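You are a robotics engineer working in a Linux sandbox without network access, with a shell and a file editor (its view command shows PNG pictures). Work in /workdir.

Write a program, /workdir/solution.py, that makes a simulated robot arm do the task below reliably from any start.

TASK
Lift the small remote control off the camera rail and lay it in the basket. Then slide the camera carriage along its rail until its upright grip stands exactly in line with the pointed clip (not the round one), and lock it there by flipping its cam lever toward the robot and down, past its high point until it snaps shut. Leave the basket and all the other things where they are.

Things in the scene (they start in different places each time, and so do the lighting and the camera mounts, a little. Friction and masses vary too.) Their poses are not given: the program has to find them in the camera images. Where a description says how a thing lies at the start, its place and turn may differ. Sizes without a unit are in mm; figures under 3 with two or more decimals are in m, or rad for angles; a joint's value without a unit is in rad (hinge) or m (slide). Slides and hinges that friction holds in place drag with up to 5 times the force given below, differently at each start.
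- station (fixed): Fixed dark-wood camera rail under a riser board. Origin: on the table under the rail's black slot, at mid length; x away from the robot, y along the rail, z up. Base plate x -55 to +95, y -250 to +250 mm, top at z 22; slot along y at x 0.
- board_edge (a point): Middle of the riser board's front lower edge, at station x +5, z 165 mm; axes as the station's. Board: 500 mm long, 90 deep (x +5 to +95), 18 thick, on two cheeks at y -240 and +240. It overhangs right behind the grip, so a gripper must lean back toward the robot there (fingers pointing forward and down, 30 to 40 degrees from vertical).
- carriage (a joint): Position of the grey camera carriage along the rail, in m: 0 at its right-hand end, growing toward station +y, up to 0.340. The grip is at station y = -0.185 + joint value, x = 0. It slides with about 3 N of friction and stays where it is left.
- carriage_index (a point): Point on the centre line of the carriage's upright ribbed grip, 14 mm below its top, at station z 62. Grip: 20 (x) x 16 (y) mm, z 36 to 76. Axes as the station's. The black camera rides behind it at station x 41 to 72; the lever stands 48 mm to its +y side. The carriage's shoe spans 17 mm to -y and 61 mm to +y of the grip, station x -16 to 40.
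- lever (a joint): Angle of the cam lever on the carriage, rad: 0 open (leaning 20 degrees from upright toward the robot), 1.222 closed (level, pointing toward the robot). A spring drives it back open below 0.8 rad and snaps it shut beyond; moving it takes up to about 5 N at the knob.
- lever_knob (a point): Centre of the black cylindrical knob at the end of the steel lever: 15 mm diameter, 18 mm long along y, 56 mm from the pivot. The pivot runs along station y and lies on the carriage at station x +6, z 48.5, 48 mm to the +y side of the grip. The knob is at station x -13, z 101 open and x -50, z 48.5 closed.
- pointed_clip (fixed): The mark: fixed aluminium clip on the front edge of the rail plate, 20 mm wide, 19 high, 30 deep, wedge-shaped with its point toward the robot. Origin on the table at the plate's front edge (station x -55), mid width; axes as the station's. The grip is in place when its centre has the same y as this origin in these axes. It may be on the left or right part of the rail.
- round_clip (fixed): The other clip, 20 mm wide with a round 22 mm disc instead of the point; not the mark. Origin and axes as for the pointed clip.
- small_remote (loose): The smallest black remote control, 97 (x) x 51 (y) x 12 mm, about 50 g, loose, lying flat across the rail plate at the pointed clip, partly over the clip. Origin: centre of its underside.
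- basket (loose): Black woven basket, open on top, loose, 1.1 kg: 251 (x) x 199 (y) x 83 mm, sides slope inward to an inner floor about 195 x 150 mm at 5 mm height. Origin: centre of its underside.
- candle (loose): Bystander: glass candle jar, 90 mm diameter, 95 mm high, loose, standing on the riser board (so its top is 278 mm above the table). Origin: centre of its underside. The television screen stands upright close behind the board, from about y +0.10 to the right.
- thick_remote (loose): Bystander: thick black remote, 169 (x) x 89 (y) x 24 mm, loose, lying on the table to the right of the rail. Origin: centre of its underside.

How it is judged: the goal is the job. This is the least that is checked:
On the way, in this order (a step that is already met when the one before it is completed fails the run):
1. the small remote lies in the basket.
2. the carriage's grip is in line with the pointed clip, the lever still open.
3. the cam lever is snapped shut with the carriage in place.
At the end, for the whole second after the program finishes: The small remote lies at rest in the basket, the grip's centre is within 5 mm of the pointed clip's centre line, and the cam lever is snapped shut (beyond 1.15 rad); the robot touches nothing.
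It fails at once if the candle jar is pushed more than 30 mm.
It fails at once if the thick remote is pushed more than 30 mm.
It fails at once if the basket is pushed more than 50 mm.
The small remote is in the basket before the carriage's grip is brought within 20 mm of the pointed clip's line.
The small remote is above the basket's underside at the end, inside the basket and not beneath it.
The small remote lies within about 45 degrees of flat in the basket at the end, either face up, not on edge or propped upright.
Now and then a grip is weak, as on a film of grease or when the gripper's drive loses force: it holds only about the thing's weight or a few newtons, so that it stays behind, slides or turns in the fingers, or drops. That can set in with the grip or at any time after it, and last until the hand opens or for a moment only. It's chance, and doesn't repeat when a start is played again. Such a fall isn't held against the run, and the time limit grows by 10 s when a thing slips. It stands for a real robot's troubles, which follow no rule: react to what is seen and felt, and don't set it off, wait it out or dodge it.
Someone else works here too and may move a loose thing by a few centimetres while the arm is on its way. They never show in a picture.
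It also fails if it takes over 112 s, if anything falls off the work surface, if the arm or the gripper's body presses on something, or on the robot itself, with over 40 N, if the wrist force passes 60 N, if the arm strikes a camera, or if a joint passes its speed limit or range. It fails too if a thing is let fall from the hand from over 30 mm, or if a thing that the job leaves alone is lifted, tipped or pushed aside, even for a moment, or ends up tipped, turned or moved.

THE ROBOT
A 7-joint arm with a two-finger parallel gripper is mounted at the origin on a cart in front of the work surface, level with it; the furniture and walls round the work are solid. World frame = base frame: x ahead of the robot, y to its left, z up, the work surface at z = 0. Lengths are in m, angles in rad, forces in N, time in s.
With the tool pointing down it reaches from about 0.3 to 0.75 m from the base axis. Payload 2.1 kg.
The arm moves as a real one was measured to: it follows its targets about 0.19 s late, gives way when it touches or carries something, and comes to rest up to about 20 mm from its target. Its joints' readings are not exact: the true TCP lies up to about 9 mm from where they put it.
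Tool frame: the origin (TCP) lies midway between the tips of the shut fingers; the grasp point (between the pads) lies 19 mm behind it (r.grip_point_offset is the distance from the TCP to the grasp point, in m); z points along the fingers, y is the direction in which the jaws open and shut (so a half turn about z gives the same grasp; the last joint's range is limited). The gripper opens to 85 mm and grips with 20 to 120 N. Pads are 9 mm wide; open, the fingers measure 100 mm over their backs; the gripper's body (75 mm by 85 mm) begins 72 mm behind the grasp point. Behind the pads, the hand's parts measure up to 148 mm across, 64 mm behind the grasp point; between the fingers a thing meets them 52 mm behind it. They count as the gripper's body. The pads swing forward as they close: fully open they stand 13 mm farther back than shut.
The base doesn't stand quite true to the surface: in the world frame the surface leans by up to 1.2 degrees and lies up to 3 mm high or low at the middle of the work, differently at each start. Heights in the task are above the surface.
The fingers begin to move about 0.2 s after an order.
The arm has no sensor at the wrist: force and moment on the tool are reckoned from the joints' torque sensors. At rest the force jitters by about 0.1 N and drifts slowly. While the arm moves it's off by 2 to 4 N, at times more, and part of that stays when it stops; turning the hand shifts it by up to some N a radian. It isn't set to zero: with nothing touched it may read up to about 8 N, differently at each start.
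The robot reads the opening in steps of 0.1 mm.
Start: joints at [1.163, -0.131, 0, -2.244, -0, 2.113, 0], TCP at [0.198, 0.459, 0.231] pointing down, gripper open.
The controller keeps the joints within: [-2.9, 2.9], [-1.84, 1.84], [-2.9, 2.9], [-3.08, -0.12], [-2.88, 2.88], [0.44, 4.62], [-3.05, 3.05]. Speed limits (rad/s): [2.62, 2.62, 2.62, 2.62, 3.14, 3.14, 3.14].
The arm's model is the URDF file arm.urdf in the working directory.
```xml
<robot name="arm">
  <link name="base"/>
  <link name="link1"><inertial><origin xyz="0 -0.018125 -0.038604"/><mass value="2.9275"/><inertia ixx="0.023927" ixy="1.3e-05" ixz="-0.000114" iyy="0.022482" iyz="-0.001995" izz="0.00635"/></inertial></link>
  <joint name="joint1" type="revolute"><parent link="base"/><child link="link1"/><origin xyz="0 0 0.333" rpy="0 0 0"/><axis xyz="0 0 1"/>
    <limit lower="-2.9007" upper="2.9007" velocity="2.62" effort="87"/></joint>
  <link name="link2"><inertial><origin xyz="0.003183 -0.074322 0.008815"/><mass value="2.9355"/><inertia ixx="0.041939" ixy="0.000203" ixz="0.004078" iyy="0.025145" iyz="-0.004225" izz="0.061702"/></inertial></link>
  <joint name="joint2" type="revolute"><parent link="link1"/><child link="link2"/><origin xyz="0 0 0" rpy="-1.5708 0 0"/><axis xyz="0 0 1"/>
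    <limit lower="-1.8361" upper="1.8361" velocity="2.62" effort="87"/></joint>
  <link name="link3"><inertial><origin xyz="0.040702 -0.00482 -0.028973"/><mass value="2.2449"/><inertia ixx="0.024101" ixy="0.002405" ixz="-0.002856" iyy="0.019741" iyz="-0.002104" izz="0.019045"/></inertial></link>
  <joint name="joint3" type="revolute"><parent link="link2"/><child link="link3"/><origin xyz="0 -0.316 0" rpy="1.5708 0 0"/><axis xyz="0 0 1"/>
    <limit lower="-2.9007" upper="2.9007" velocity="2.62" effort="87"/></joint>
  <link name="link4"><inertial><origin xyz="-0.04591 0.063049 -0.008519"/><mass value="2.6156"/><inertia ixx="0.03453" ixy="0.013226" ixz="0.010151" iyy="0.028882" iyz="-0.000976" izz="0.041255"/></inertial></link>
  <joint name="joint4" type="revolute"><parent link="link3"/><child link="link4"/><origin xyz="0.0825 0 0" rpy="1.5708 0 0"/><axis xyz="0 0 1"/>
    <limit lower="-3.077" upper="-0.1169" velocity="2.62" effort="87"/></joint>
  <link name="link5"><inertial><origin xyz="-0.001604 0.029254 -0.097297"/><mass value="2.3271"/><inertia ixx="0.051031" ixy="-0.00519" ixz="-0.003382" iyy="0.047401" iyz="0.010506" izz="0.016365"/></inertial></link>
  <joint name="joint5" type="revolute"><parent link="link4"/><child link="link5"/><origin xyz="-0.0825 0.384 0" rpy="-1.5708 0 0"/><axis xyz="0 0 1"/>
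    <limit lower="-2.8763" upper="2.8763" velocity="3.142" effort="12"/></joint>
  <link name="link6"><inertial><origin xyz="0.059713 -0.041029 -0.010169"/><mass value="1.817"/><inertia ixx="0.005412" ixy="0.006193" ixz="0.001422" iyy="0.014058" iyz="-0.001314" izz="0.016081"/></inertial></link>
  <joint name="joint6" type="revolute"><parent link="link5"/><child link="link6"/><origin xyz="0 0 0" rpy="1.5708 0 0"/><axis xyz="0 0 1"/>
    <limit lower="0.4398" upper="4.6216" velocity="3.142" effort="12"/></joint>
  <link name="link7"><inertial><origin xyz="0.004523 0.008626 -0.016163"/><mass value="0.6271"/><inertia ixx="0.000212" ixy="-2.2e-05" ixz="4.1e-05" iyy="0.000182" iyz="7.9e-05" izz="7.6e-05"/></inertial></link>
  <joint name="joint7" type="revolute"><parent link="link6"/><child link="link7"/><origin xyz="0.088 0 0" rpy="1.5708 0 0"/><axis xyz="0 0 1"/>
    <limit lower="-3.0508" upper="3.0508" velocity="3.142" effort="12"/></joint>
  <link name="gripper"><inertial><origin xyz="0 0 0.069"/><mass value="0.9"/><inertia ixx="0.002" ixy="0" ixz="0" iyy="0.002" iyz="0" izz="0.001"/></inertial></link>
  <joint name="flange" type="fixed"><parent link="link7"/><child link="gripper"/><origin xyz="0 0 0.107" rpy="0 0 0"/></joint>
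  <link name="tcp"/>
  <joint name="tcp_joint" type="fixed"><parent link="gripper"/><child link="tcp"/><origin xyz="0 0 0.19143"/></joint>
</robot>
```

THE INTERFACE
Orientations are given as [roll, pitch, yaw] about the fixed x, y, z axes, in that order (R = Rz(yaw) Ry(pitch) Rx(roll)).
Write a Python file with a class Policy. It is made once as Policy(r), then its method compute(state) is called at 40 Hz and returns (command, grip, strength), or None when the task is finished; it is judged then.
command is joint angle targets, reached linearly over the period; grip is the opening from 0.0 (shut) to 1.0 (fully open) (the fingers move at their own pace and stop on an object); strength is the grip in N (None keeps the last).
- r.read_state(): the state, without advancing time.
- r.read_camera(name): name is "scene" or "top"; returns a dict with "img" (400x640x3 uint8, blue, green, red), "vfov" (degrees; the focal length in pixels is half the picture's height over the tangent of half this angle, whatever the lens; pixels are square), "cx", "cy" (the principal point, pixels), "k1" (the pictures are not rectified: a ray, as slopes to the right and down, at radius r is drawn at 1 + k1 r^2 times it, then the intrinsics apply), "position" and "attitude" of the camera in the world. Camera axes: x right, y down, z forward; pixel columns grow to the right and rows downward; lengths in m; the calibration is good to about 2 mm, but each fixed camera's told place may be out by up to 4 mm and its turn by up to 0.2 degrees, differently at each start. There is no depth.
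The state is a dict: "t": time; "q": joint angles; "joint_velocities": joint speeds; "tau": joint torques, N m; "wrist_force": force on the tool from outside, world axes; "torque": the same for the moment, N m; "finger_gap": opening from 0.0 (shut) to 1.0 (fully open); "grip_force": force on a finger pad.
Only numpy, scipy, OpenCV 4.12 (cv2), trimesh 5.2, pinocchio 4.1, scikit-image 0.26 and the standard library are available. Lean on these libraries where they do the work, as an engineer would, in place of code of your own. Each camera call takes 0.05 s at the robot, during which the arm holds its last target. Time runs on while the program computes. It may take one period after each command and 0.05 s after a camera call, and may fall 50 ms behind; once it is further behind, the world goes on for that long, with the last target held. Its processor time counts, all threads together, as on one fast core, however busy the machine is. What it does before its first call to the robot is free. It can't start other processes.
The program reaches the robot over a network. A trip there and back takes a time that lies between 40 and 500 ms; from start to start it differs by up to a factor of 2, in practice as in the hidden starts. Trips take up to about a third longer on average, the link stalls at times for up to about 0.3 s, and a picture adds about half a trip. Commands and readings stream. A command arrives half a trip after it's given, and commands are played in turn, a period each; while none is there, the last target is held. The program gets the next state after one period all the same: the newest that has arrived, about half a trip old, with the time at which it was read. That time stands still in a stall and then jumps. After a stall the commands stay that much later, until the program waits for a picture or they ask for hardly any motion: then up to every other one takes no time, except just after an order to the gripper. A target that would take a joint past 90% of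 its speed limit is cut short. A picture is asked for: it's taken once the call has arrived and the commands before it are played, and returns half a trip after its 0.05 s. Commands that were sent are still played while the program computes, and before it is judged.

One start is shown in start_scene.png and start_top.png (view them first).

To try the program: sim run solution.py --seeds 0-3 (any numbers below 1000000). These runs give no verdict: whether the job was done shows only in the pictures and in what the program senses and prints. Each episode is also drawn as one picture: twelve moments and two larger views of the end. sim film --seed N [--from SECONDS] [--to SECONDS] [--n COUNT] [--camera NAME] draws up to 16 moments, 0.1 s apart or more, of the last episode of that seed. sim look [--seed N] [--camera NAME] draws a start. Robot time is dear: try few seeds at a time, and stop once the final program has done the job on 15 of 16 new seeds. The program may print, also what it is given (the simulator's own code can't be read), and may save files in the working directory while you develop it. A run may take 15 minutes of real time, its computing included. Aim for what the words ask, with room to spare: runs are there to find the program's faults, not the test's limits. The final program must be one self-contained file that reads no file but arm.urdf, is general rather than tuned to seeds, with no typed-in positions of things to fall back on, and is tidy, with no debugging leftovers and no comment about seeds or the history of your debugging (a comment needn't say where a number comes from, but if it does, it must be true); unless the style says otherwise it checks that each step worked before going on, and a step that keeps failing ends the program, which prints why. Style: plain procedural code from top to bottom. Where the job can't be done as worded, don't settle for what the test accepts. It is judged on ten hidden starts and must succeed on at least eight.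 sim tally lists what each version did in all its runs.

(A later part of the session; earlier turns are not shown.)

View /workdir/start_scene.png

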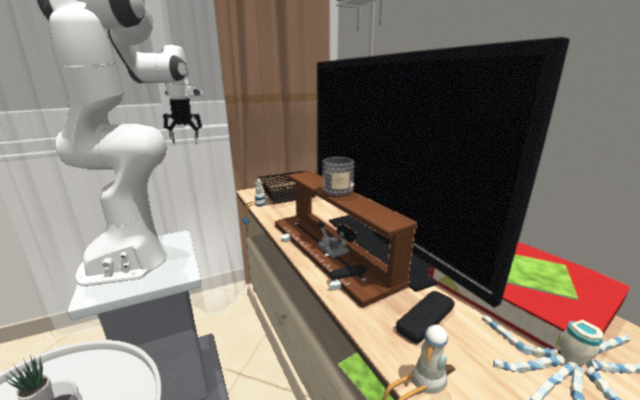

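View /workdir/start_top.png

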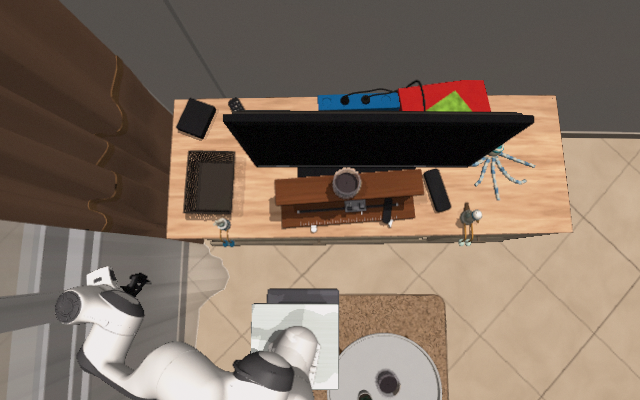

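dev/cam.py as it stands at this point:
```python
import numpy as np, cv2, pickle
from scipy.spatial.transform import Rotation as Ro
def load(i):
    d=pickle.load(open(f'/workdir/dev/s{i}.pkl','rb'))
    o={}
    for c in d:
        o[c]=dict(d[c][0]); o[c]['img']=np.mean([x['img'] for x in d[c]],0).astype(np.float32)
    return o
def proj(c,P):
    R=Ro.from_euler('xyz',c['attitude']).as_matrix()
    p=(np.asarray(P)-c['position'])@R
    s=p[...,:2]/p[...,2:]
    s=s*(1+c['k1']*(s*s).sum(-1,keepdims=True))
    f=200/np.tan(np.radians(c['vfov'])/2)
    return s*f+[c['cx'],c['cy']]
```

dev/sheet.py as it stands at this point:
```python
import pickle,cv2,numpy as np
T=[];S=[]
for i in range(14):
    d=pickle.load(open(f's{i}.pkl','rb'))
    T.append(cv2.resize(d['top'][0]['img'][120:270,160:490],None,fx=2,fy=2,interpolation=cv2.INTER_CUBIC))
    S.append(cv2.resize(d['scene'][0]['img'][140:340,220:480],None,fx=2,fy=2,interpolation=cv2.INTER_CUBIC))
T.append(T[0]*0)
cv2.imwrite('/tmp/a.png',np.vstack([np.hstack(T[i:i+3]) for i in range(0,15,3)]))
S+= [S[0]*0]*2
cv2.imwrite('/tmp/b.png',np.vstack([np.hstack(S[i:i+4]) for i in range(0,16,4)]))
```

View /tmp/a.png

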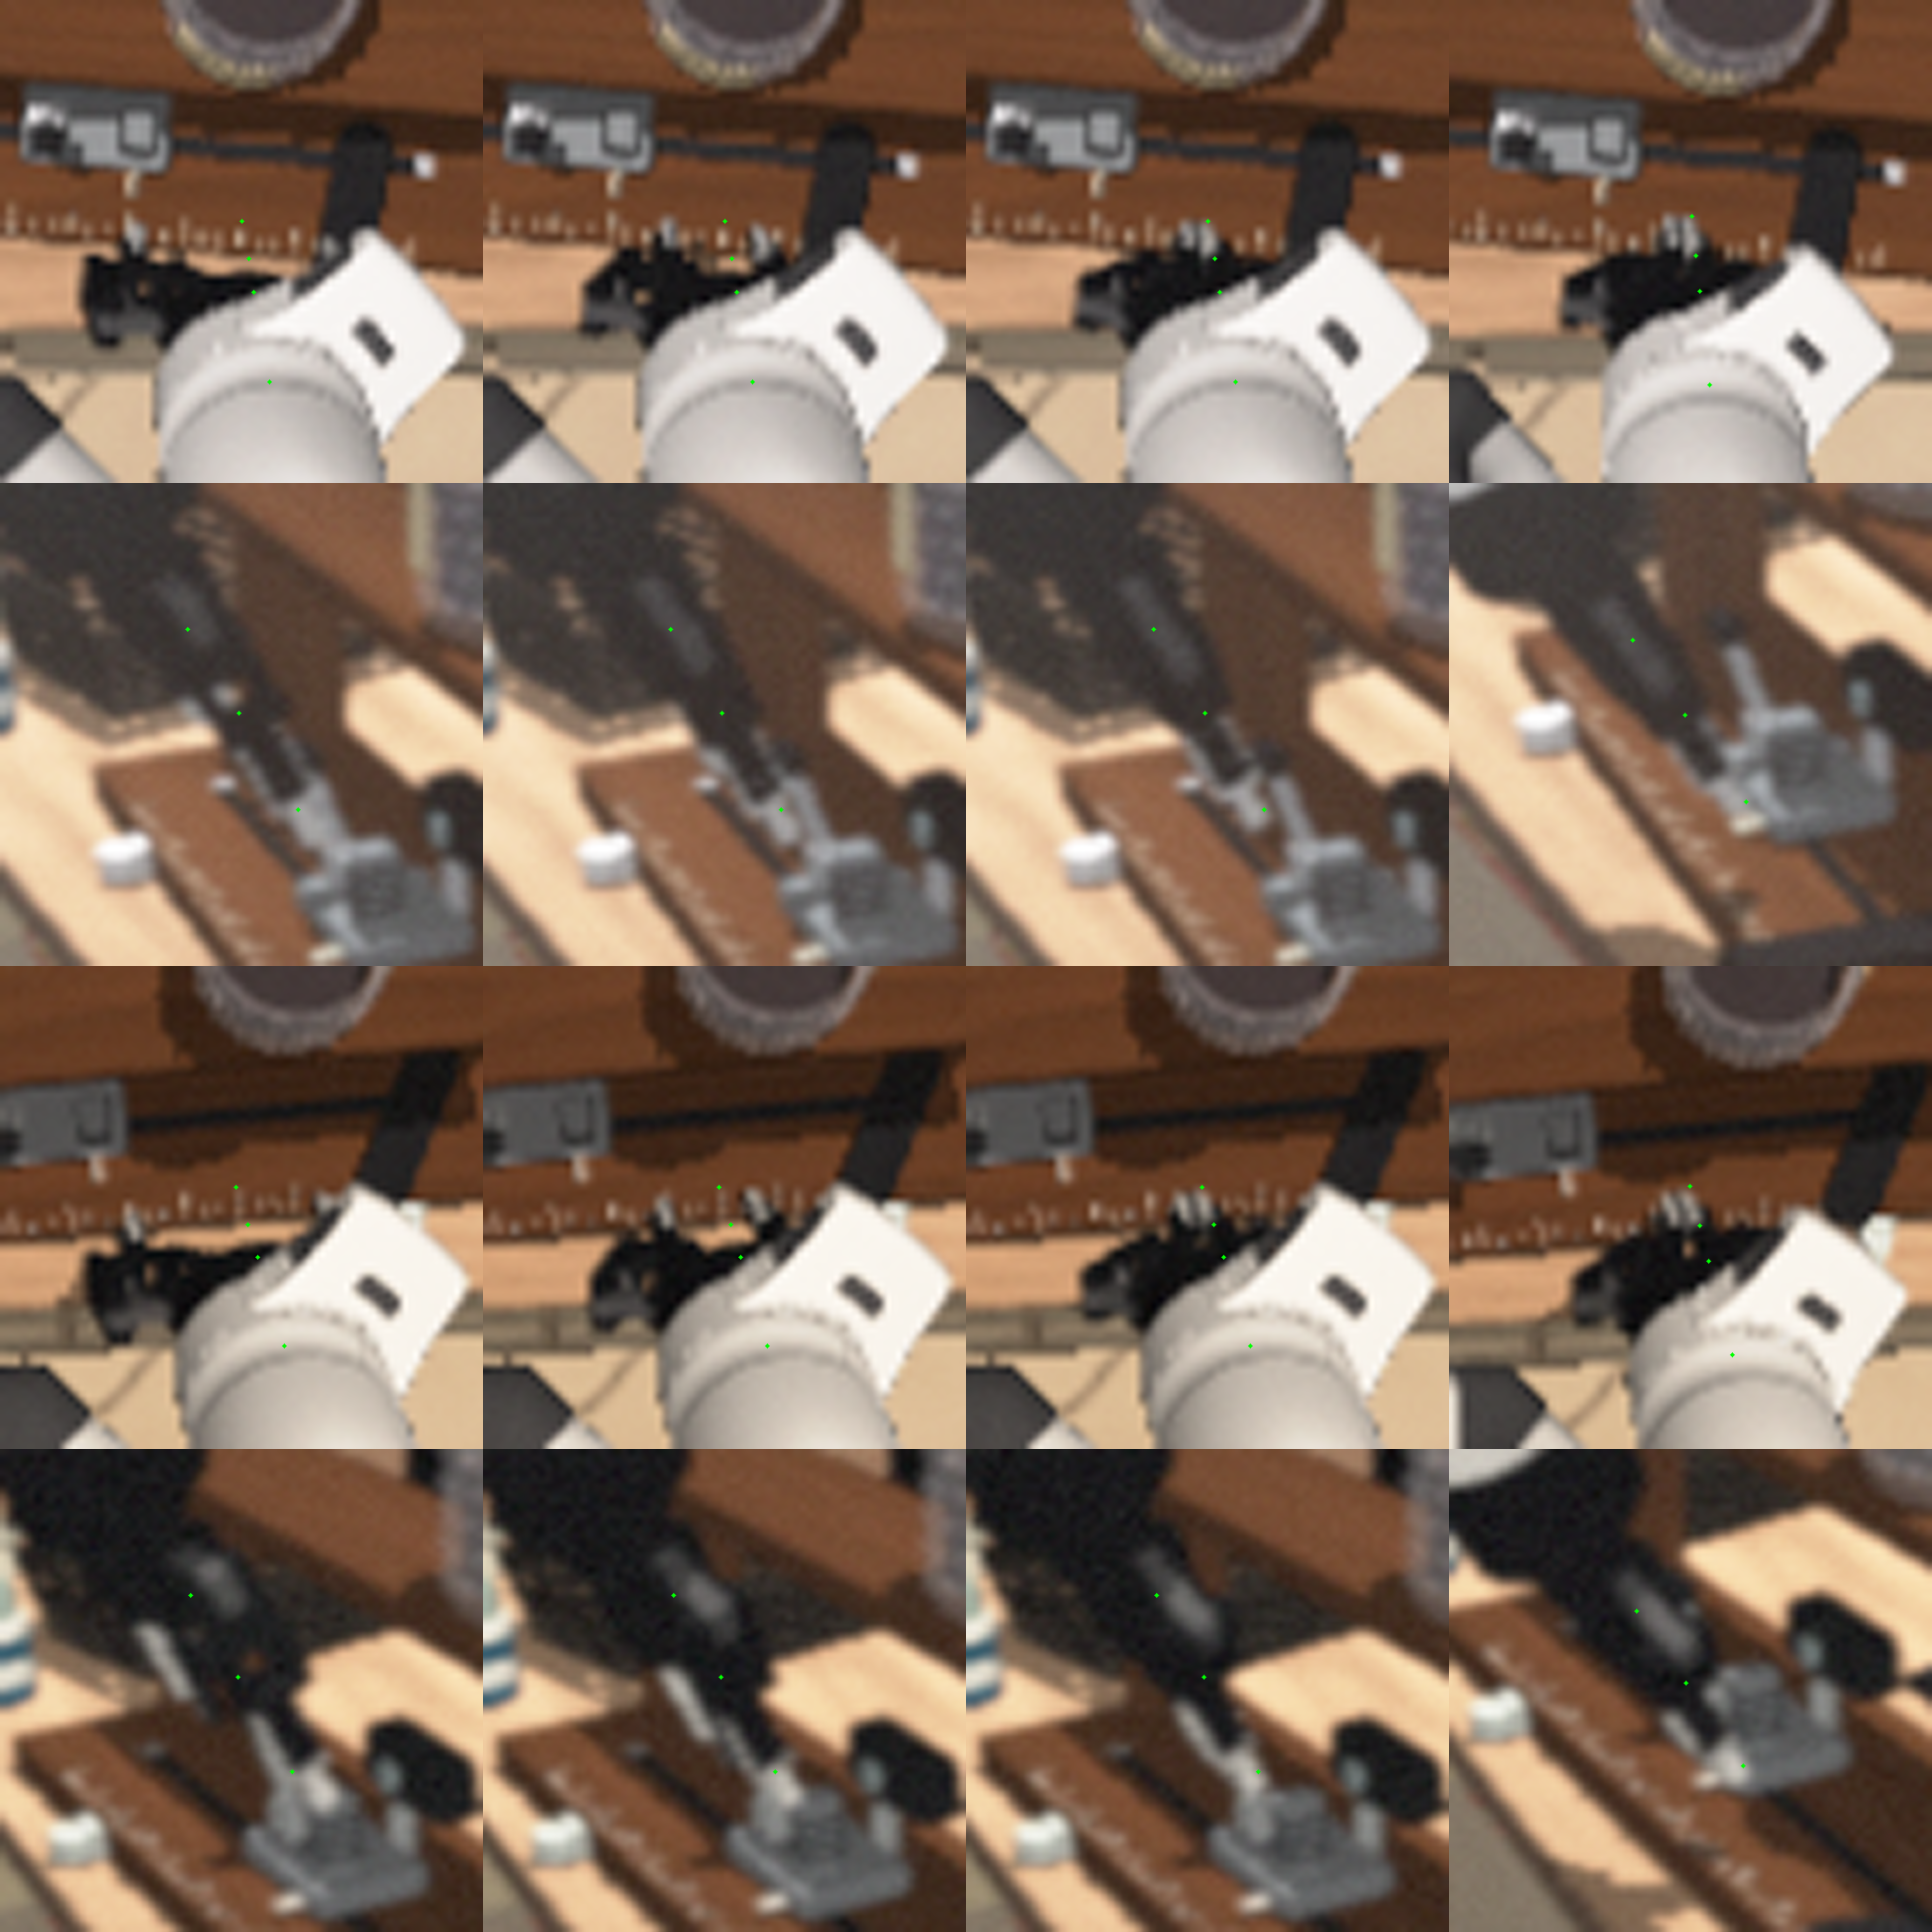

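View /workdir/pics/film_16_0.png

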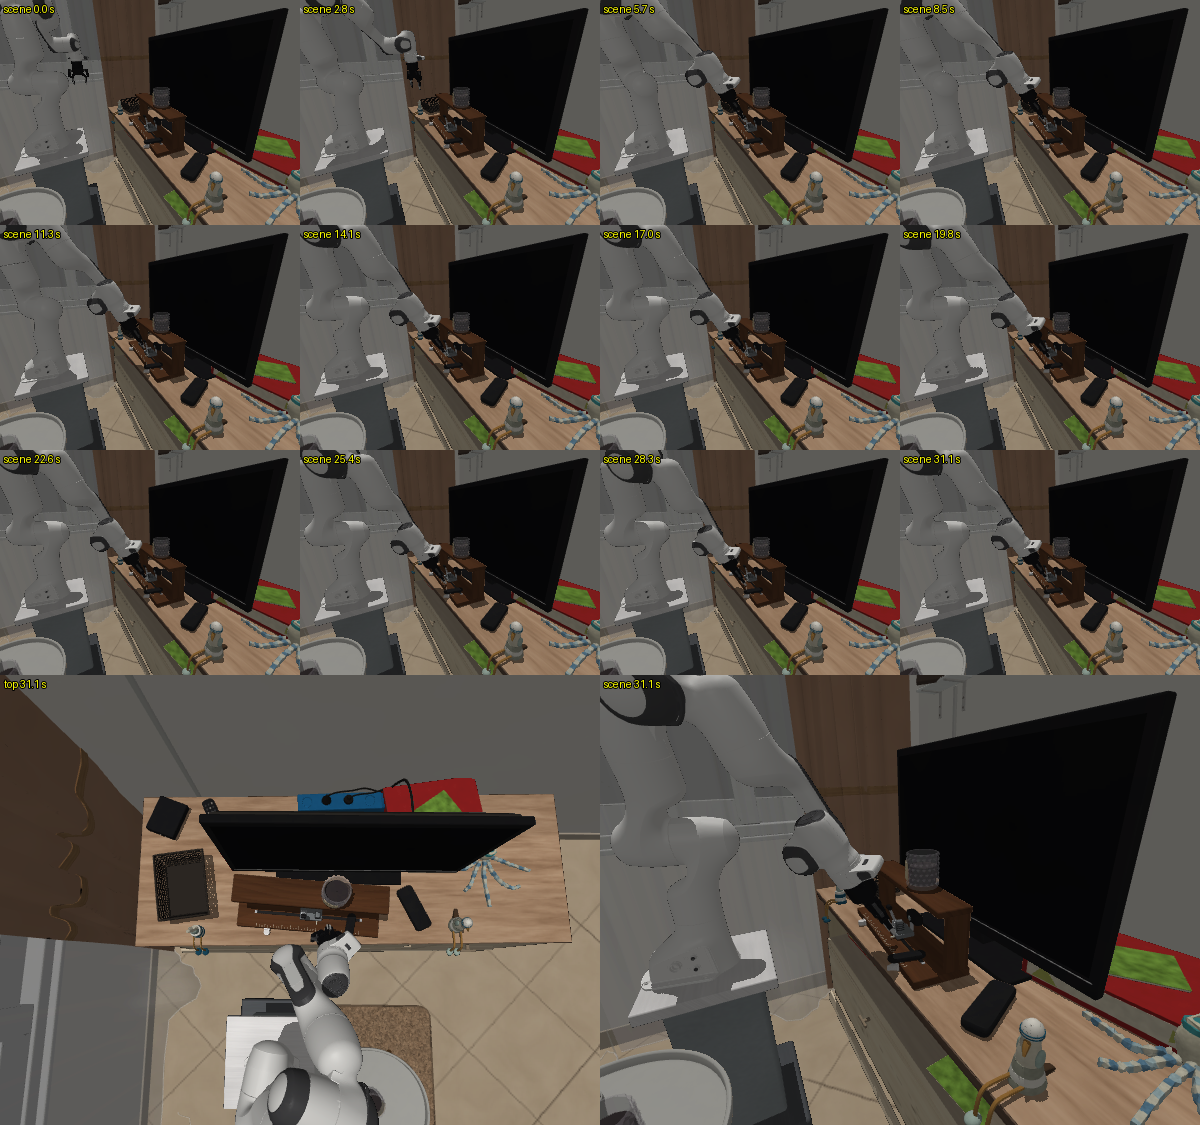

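```bash
cd /workdir; cat > solution.py <<'E'
"""Put the small remote in the basket, slide the camera carriage to the pointed clip, lock it.

The job is a generator: each `yield` is one command to the robot. Places are given in the
station's frame, in mm and degrees; world poses and joint angles are in m and rad.
"""
from collections import deque
from types import SimpleNamespace

import cv2
import numpy as np
import pinocchio as pin
from scipy import ndimage
from scipy.optimize import least_squares

cv2.setNumThreads(1)

MM = 1e-3
PERIOD = 1 / 40
TRIES = 4

# The things, in the station's frame.
PLATE_FRONT, PLATE_END, PLATE_TOP = -55, 250, 22
BOARD_FRONT, BOARD_BACK, BOARD_BOTTOM, BOARD_TOP = 5, 95, 165, 183
SHOE_RIGHT, SHOE_LEFT, SHOE_FRONT, SHOE_BACK, SHOE_TOP = -17, 61, -16, 40, 36
GRIP_WIDTH = 16
LEVER_Y, PIVOT_X, PIVOT_Z, LEVER_LENGTH = 48, 6, 48.5, 56
REMOTE_SIZE, REMOTE_THICKNESS = (95, 31), 12
BASKET_RIM_SIZE, BASKET_RIM, BASKET_FLOOR = (232, 172), 83, 5

# Edges of the station's outline in each camera: start, end, outward direction.
OUTLINE = {
    "top": [((-55, -240, 6), (-55, 240, 6), (-1, 0, 0)),
            ((95, -240, 183), (95, 240, 183), (1, 0, 0)),
            ((15, 250, 183), (85, 250, 183), (0, 1, 0)),
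            ((15, -250, 183), (85, -250, 183), (0, -1, 0)),
            ((-48, 250, 22), (10, 250, 22), (0, 1, 0)),
            ((-48, -250, 22), (10, -250, 22), (0, -1, 0))],
    "scene": [((-55, -240, 0), (-55, 240, 0), (-1, 0, -1)),
              ((-48, -250, 0), (88, -250, 0), (0, -1, -1)),
              ((95, -240, 183), (95, 150, 183), (1, 0, 1)),
              ((95, -250, 30), (95, -250, 170), (1, 0, 0)),
              ((-50, 250, 22), (10, 250, 22), (0, 1, 1))],
}

# The hand. Boxes (x, y and z ranges in the tool frame) cover fingers, linkage, body and wrist.
FULL_OPENING, PAD_WIDTH = 85, 9
HAND_BOXES = [((-8, 8), (-52, 52), (-60, 2)),
              ((-22, 22), (-76, 76), (-120, -55)),
              ((-42, 42), (-46, 46), (-191, -91)),
              ((-50, 50), (-50, 50), (-300, -191)),
              ((0, 88), (0, 88), (-235, -195))]

ARM = pin.buildModelFromUrdf("arm.urdf")
ARM_DATA = ARM.createData()
TCP = ARM.getFrameId("tcp")

rig = SimpleNamespace()


class StepFailed(Exception):
    """A step can't be done; the message says why."""


# ---------------------------------------------------------------- geometry

def pose(position, rpy):
    frame = np.eye(4)
    frame[:3, :3] = pin.rpy.rpyToMatrix(np.asarray(rpy, float))
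    frame[:3, 3] = position
    return frame


def to_world(frame, points):
    """Points given in mm in a frame, as world points in m."""
    return np.asarray(points) * MM @ frame[:3, :3].T + frame[:3, 3]


def to_station(point):
    return (point - rig.station[:3, 3]) @ rig.station[:3, :3] / MM


def heading(degrees):
    return np.array([np.cos(np.radians(degrees)), np.sin(np.radians(degrees))])


def box_corners(ranges):
    return np.stack(np.meshgrid(*ranges), -1).reshape(-1, 3)


# ---------------------------------------------------------------- pictures

def camera_model(shot):
    return dict(pose=pose(shot["position"], shot["attitude"]), k1=shot["k1"],
                focal=len(shot["img"]) / 2 / np.tan(np.radians(shot["vfov"]) / 2),
                centre=np.array([shot["cx"], shot["cy"]]))


def project(camera, points):
    local = (points - camera["pose"][:3, 3]) @ camera["pose"][:3, :3]
    slope = local[..., :2] / local[..., 2:]
    slope = slope * (1 + camera["k1"] * (slope ** 2).sum(-1, keepdims=True))
    return slope * camera["focal"] + camera["centre"]


def sample(image, pixels):
    pixels = pixels.astype(np.float32)
    return cv2.remap(image, pixels[..., 0], pixels[..., 1], cv2.INTER_LINEAR,
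                     borderMode=cv2.BORDER_REPLICATE)


def plan_view(image, xs, ys, z):
    """The top picture redrawn on a level grid of the station's frame: rows x, columns y."""
    grid = np.stack(np.broadcast_arrays(xs[:, None], ys[None], float(z)), -1)
    return sample(image, project(rig.cameras["top"], to_world(rig.station, grid)))


def look():
    return rig.robot.read_camera("top")["img"].astype(np.float32)


def unhidden(image, boxes=()):
    """1 where the top picture isn't covered by the hand, the board or the given station boxes."""
    board = ((BOARD_FRONT, BOARD_BACK), (-PLATE_END, PLATE_END), (BOARD_BOTTOM, BOARD_TOP))
    solids = [to_world(rig.station, box_corners(box)) for box in (board, *boxes)]
    solids += [to_world(hand_frame(), box_corners(box)) for box in HAND_BOXES]
    mask = np.ones(image.shape[:2], np.float32)
    for corners in solids:
        pixels = project(rig.cameras["top"], corners).round().astype(np.int32)
        cv2.fillConvexPoly(mask, cv2.convexHull(pixels), 0)
    return mask


def warmth(view):
    """0 for grey or black, about 0.25 for the table and 0.5 for the rail's wood, lit or shaded."""
    return (view[..., 2] - view[..., 0]) / (view[..., 2] + view[..., 0] + 1)


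def ramp(value, zero, one):
    return np.clip((value - zero) / (one - zero), 0, 1)


# ---------------------------------------------------------------- finding the station

def rough_station(image):
    """Pose (position, roll, pitch, yaw) of the patch of red wood that has the station's size."""
    xs, ys = np.arange(300, 800, 3), np.arange(-650, 500, 3)
    view = cv2.blur(plan_view(image, xs, ys, BOARD_TOP), (3, 3))
    red = view[..., 2]
    rig.table_colour = np.median(view[red >= np.percentile(red, 75)], axis=0)
    wood = (red > 1.2 * rig.table_colour[2] / rig.table_colour[1] * view[..., 1]) & (red > 45)
    wood = cv2.morphologyEx(wood.astype(np.uint8), cv2.MORPH_OPEN, np.ones((3, 3)))
    wood = cv2.morphologyEx(wood, cv2.MORPH_CLOSE, np.ones((1, 41)))
    for outline in cv2.findContours(wood, cv2.RETR_EXTERNAL, cv2.CHAIN_APPROX_NONE)[0]:
        points = np.c_[xs[outline[:, 0, 1]], ys[outline[:, 0, 0]]].astype(np.float32)
        centre, size, angle = cv2.minAreaRect(points)
        if abs(max(size) - 2 * PLATE_END) < 40 and 100 < min(size) < 220:
            yaw = (angle + 45) % 90 - 45
            origin = centre + (min(size) / 2 - BOARD_BACK) * heading(yaw)
            return np.r_[origin * MM, 0, 0, 0, np.radians(yaw)]
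    raise StepFailed("the rail isn't seen")


def find_edges(image, name, reach):
    """Points of the station's outline, their normals in the picture, and where the wood ends."""
    redness = image[..., 2] - rig.table_colour[2] / rig.table_colour[1] * image[..., 1]
    steps = np.arange(-reach, reach + 0.01, 0.25)
    found = []
    for start, end, outward in OUTLINE[name]:
        points = np.linspace(start, end, max(4, int(np.linalg.norm(np.subtract(end, start)) / 20)))
        pixels = project(rig.cameras[name], to_world(rig.station, points))
        outside = project(rig.cameras[name], to_world(rig.station, points + outward))
        along = np.gradient(pixels, axis=0)
        along /= np.linalg.norm(along, axis=1, keepdims=True)
        normal = along[:, ::-1] * [1, -1]
        normal *= np.sign((normal * (outside - pixels)).sum(1, keepdims=True))
        across = pixels[:, None] + steps[:, None] * normal[:, None]
        profile = np.mean([sample(redness, across + k * along[:, None]) for k in range(-2, 3)], 0)
        fall = -ndimage.gaussian_filter1d(profile, 3, axis=1, order=1, mode="nearest")
        weight = np.clip(fall - fall.max(1, keepdims=True) / 2, 0, None)
        shift = (weight * steps).sum(1) / (weight.sum(1) + 1e-9)
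        clear = (fall.max(1) > 0.7) & (np.abs(steps[fall.argmax(1)]) < reach - 0.6)
        found.append(np.c_[points, normal, pixels + shift[:, None] * normal][clear])
    return np.hsplit(np.vstack(found), [3, 5])


def find_station():
    """Fit the station's pose, and small corrections of the cameras' poses, to its outline."""
    shots = {name: rig.robot.read_camera(name) for name in OUTLINE}
    images = {name: shot["img"].astype(np.float32) for name, shot in shots.items()}
    told = {name: camera_model(shot) for name, shot in shots.items()}
    rig.cameras, rig.station = dict(told), np.eye(4)
    guess = np.r_[rough_station(images["top"]), np.zeros(12)]
    spread = np.r_[1, 1, 0.003, 0.012, 0.012, 1, np.full(12, 0.002)]

    def adopt(values):
        rig.station = pose(values[:3], values[3:6])
        for name, change in zip(told, values[6:].reshape(2, 6)):
            rig.cameras[name] = dict(told[name], pose=told[name]["pose"] @ pose(change[:3], change[3:]))

    def misfit(values):
        adopt(values)
        gaps = np.concatenate([
            ((project(rig.cameras[name], to_world(rig.station, points)) - seen) * normal).sum(1) / 0.4
            for name, (points, normal, seen) in edges.items()])
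        return np.r_[gaps / (1 + gaps ** 2) ** 0.25, (values - guess) / spread]

    values = guess
    for reach in (7, 4, 3):
        adopt(values)
        edges = {name: find_edges(images[name], name, reach) for name in OUTLINE}
        fit = least_squares(misfit, values, x_scale=0.01, max_nfev=8)
        values = fit.x
    adopt(values)
    if (np.abs(fit.fun[:-len(values)]) < 1.5).sum() < 60:
        raise StepFailed("the rail's outline doesn't fit the pictures")
    return images["top"]


# ---------------------------------------------------------------- finding the things

def match_shape(evidence, xs, ys, size, rounding, band, yaws):
    """Best place for a rounded rectangle: evidence +1 just inside its outline, -1 just outside.

    The score is 1 for a perfect match; hidden parts (evidence 0) count neither way.
    """
    step = xs[1] - xs[0]
    half = int((np.hypot(*size) / 2 + band) / step)
    u, v = np.mgrid[-half:half + 1, -half:half + 1] * step
    best = SimpleNamespace(score=-1)
    for yaw in yaws:
        cos, sin = heading(yaw)
        over = np.abs([u * cos + v * sin, v * cos - u * sin]).T - np.array(size) / 2 + rounding
        distance = (np.linalg.norm(over.clip(0), axis=-1) + over.max(-1).clip(None, 0) - rounding).T
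        inner = np.clip(-distance / step, 0, 1) * (distance > -band)
        outer = np.clip(distance / step, 0, 1) * (distance < band)
        kernel = (inner / inner.sum() - outer / outer.sum()) / 2
        scores = cv2.filter2D(evidence.astype(np.float32), -1, kernel, borderType=cv2.BORDER_CONSTANT)
        row, column = np.unravel_index(scores.argmax(), scores.shape)
        if scores[row, column] > best.score:
            best = SimpleNamespace(score=scores[row, column], yaw=yaw,
                                   centre=np.array([xs[row], ys[column]], float))
    return best


def find_basket(image):
    xs, ys = np.arange(-110, 340, 4), np.arange(-750, 750, 4)
    red = ndimage.grey_opening(plan_view(image[..., 2], xs, ys, BASKET_RIM), 3)
    dark = ramp(red / rig.table_colour[2], 0.55, 0.35)
    evidence = (2 * dark - 1) * plan_view(unhidden(image), xs, ys, BASKET_RIM)
    basket = match_shape(evidence, xs, ys, BASKET_RIM_SIZE, 5, 16, range(-45, 46, 3))
    if basket.score < 0.45:
        raise StepFailed("the basket isn't seen")
    return basket


def find_remote(image, grip_y):
    """The small remote, on the rail plate or on the table towards the basket, or None."""
    xs, ys = np.arange(-120, 140, 2), np.arange(-PLATE_END - 20, PLATE_END + 250, 2)
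    height = PLATE_TOP + REMOTE_THICKNESS / 2
    view = plan_view(cv2.GaussianBlur(image, (0, 0), 0.6), xs, ys, height)
    black = ramp(view[..., 2] / rig.table_colour[2], 0.5, 0.35) * ramp(warmth(view), 0.3, 0.14)
    shoe = ((SHOE_FRONT, SHOE_BACK), (grip_y + SHOE_RIGHT, grip_y + SHOE_LEFT), (PLATE_TOP, SHOE_TOP))
    evidence = (2 * black - 1) * plan_view(unhidden(image, [shoe]), xs, ys, height)
    remote = match_shape(evidence, xs, ys, REMOTE_SIZE, 12, 16, range(-90, 90, 3))
    return remote if remote.score > 0.45 else None


def find_carriage(image):
    """Station y of the carriage's grip, from both ends of the grey shoe."""
    xs, ys = np.r_[-13:-6, 7:20], np.arange(-PLATE_END, PLATE_END, 0.5)
    view = plan_view(image, xs, ys, SHOE_TOP - 3).mean(0)
    wood = np.median(view, axis=0)
    grey = view[:, 0] - wood[0] / wood[2] * view[:, 2]
    length = SHOE_LEFT - SHOE_RIGHT
    middle = ys[ndimage.uniform_filter1d(grey, 2 * length).argmax()]
    if grey[np.abs(ys - middle) < length / 2].mean() < 15:
        raise StepFailed("the carriage isn't seen")
    slope = np.gradient(ndimage.gaussian_filter1d(grey, 2))
    ends = []
    for side in (-1, 1):
        near = np.abs(ys - middle - side * length / 2) < 12
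        weight = np.clip(-side * slope[near], 0, None) ** 2
        ends.append(np.average(ys[near], weights=weight))
    rig.dbg = ends[1] - ends[0]
    return np.mean(ends) - (SHOE_LEFT + SHOE_RIGHT) / 2


def find_pointed_clip(image):
    """Station y of the clip that tapers towards the robot."""
    xs, ys = np.arange(PLATE_FRONT - 28, PLATE_FRONT - 3), np.arange(-210, 210, 0.5)
    view = plan_view(image, xs, ys, 17)
    table = np.median(warmth(view[-10:]))
    metal = ramp(warmth(view), 0.75 * table, 0.1 * table) * ramp(view[..., 0] / rig.table_colour[0], 0.5, 0.7)
    amount = ndimage.uniform_filter1d(metal[-15:].mean(0), 36)
    clips = []
    for _ in range(2):
        y = ys[amount.argmax()]
        if amount.max() < 0.35:
            raise StepFailed("the two clips aren't seen")
        near = np.abs(ys - y) < 16
        widths = metal[:, near].sum(1)
        taper = widths[3:13].mean() / widths[-8:].mean()
        clips.append((taper, np.average(ys[near], weights=metal[5:, near].sum(0))))
        amount[np.abs(ys - y) < 50] = 0
    rig.dbg = clips
    return min(clips)[1]
E
cat > dev/t3.py <<'E'
import sys,os,time,pickle; os.chdir('/workdir'); sys.path.insert(0,'.')
import solution as s; from solution import *
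np.set_printoptions(precision=2,suppress=True,linewidth=220)
s.hand_frame=lambda: pose([.2,.46,.23],[np.pi,0,1.16])
A=[]
for i in range(14):
    d=pickle.load(open(f'dev/s{i}.pkl','rb'))
    rig.robot=SimpleNamespace(read_camera=lambda n:d[n][0])
    t=[time.process_time()]
    im=find_station(); t.append(time.process_time()); b=find_basket(im); t.append(time.process_time()); g=find_carriage(im); L=rig.dbg; g2=find_carriage(d['top'][1]['img'].astype('f4')); r=find_remote(im,g); t.append(time.process_time())
    try: c=find_pointed_clip(im); cl=np.ravel(rig.dbg)
    except StepFailed: c=0; cl=None
    print(i,'B %.2f'%b.score,b.centre,b.yaw,'g %.1f %.1f L %.1f'%(g,g2,L),'R %.2f'%r.score,r.centre,r.yaw,cl,np.diff(t))
    xs,ys=np.arange(230,-110,-1.),np.arange(620,-270,-1.)
    v=plan_view(im,xs,ys,28).copy(); v[:,:340]=plan_view(im,xs,ys,83)[:,:340]
    for o,sz in((b,BASKET_RIM_SIZE),(r,REMOTE_SIZE)):
        h=heading(o.yaw); n=heading(o.yaw+90); P=np.array([o.centre+a*h*sz[0]/2+e*n*sz[1]/2 for a,e in((1,1),(1,-1),(-1,-1),(-1,1))])
        cv2.polylines(v,[np.c_[620-P[:,1],230-P[:,0]].astype('i4')],True,(0,255,0))
    cv2.line(v,(int(620-g),200),(int(620-g),250),(0,0,255))
    A.append(v)
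cv2.imwrite('/tmp/a.png',np.vstack([np.hstack(A[i:i+2]) for i in range(0,14,2)]).clip(0,255).astype('u1'))
E
OMP_NUM_THREADS=1 python3 dev/t3.py
```

View /tmp/a.png

```text
0 B 0.90 [ 62. 446.] 12 g -31.0 -31.0 L 78.4 R 0.84 [ -32. -150.] -6 None [0.27 0.3  0.43]
1 B 0.94 [142. 386.] 12 g -16.0 -15.9 L 78.5 R 0.76 [ -20. -180.] -27 [   0.91  128.36    0.63 -178.93] [0.22 0.33 0.5 ]
2 B 0.75 [154. 442.] 15 g -27.9 -28.0 L 77.8 R 0.80 [ -20. -172.] -24 [   0.93  128.32    0.56 -176.94] [0.18 0.32 0.45]
3 B 0.92 [ 90. 490.] 6 g -56.1 -56.0 L 78.6 R 0.78 [ -20. -164.] -3 [   0.98  135.81    2.13 -160.82] [0.18 0.29 0.5 ]
4 B 0.96 [ 86. 470.] 12 g -60.0 -60.0 L 77.6 R 0.70 [-14. 134.] -21 [   0.89 -149.95    0.5   125.96] [0.23 0.33 0.44]
5 B 0.91 [ 98. 462.] 9 g -50.0 -50.1 L 78.2 R 0.73 [ -16. -156.] -3 [   0.73  126.13    0.5  -163.84] [0.18 0.25 0.4 ]
6 B 0.79 [ 86. 442.] -3 g -36.7 -36.7 L 78.2 R 0.80 [ -26. -166.] -3 None [0.22 0.32 0.43]
7 B 0.95 [102. 474.] 12 g -40.0 -40.0 L 78.6 R 0.59 [-16. 142.] -30 [   0.95 -176.4     0.5   134.01] [0.18 0.25 0.4 ]
8 B 0.95 [158. 474.] 12 g -56.3 -56.2 L 78.3 R 0.75 [-20. 152.] -24 [   0.92 -166.94    0.53  142.09] [0.17 0.24 0.39]
9 B 0.95 [130. 402.] -9 g -40.2 -40.3 L 77.4 R 0.80 [-26. 132.] -24 [   0.78 -165.35    0.52  125.81] [0.26 0.35 0.55]
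10 B 0.92 [ 94. 478.] 9 g -29.5 -29.5 L 77.9 R 0.75 [ -18. -146.] -30 [   0.94  119.74    0.55 -150.9 ] [0.27 0.38 0.62]
11 B 0.94 [ 78. 462.] 6 g -54.3 -54.3 L 78.7 R 0.82 [-26. 138.] -12 None [0.27 0.41 0.61]
12 B 0.87 [126. 426.] 0 g -50.4 -50.4 L 77.6 R 0.82 [ -26. -156.] -18 [   0.95  121.89    2.1  -156.69] [0.25 0.36 0.58]
13 B 0.89 [122. 490.] 12 g -55.6 -55.6 L 78.0 R 0.77 [ -24. -146.] -18 [   0.98  143.53    0.9  -152.39] [0.26 0.35 0.55]
```

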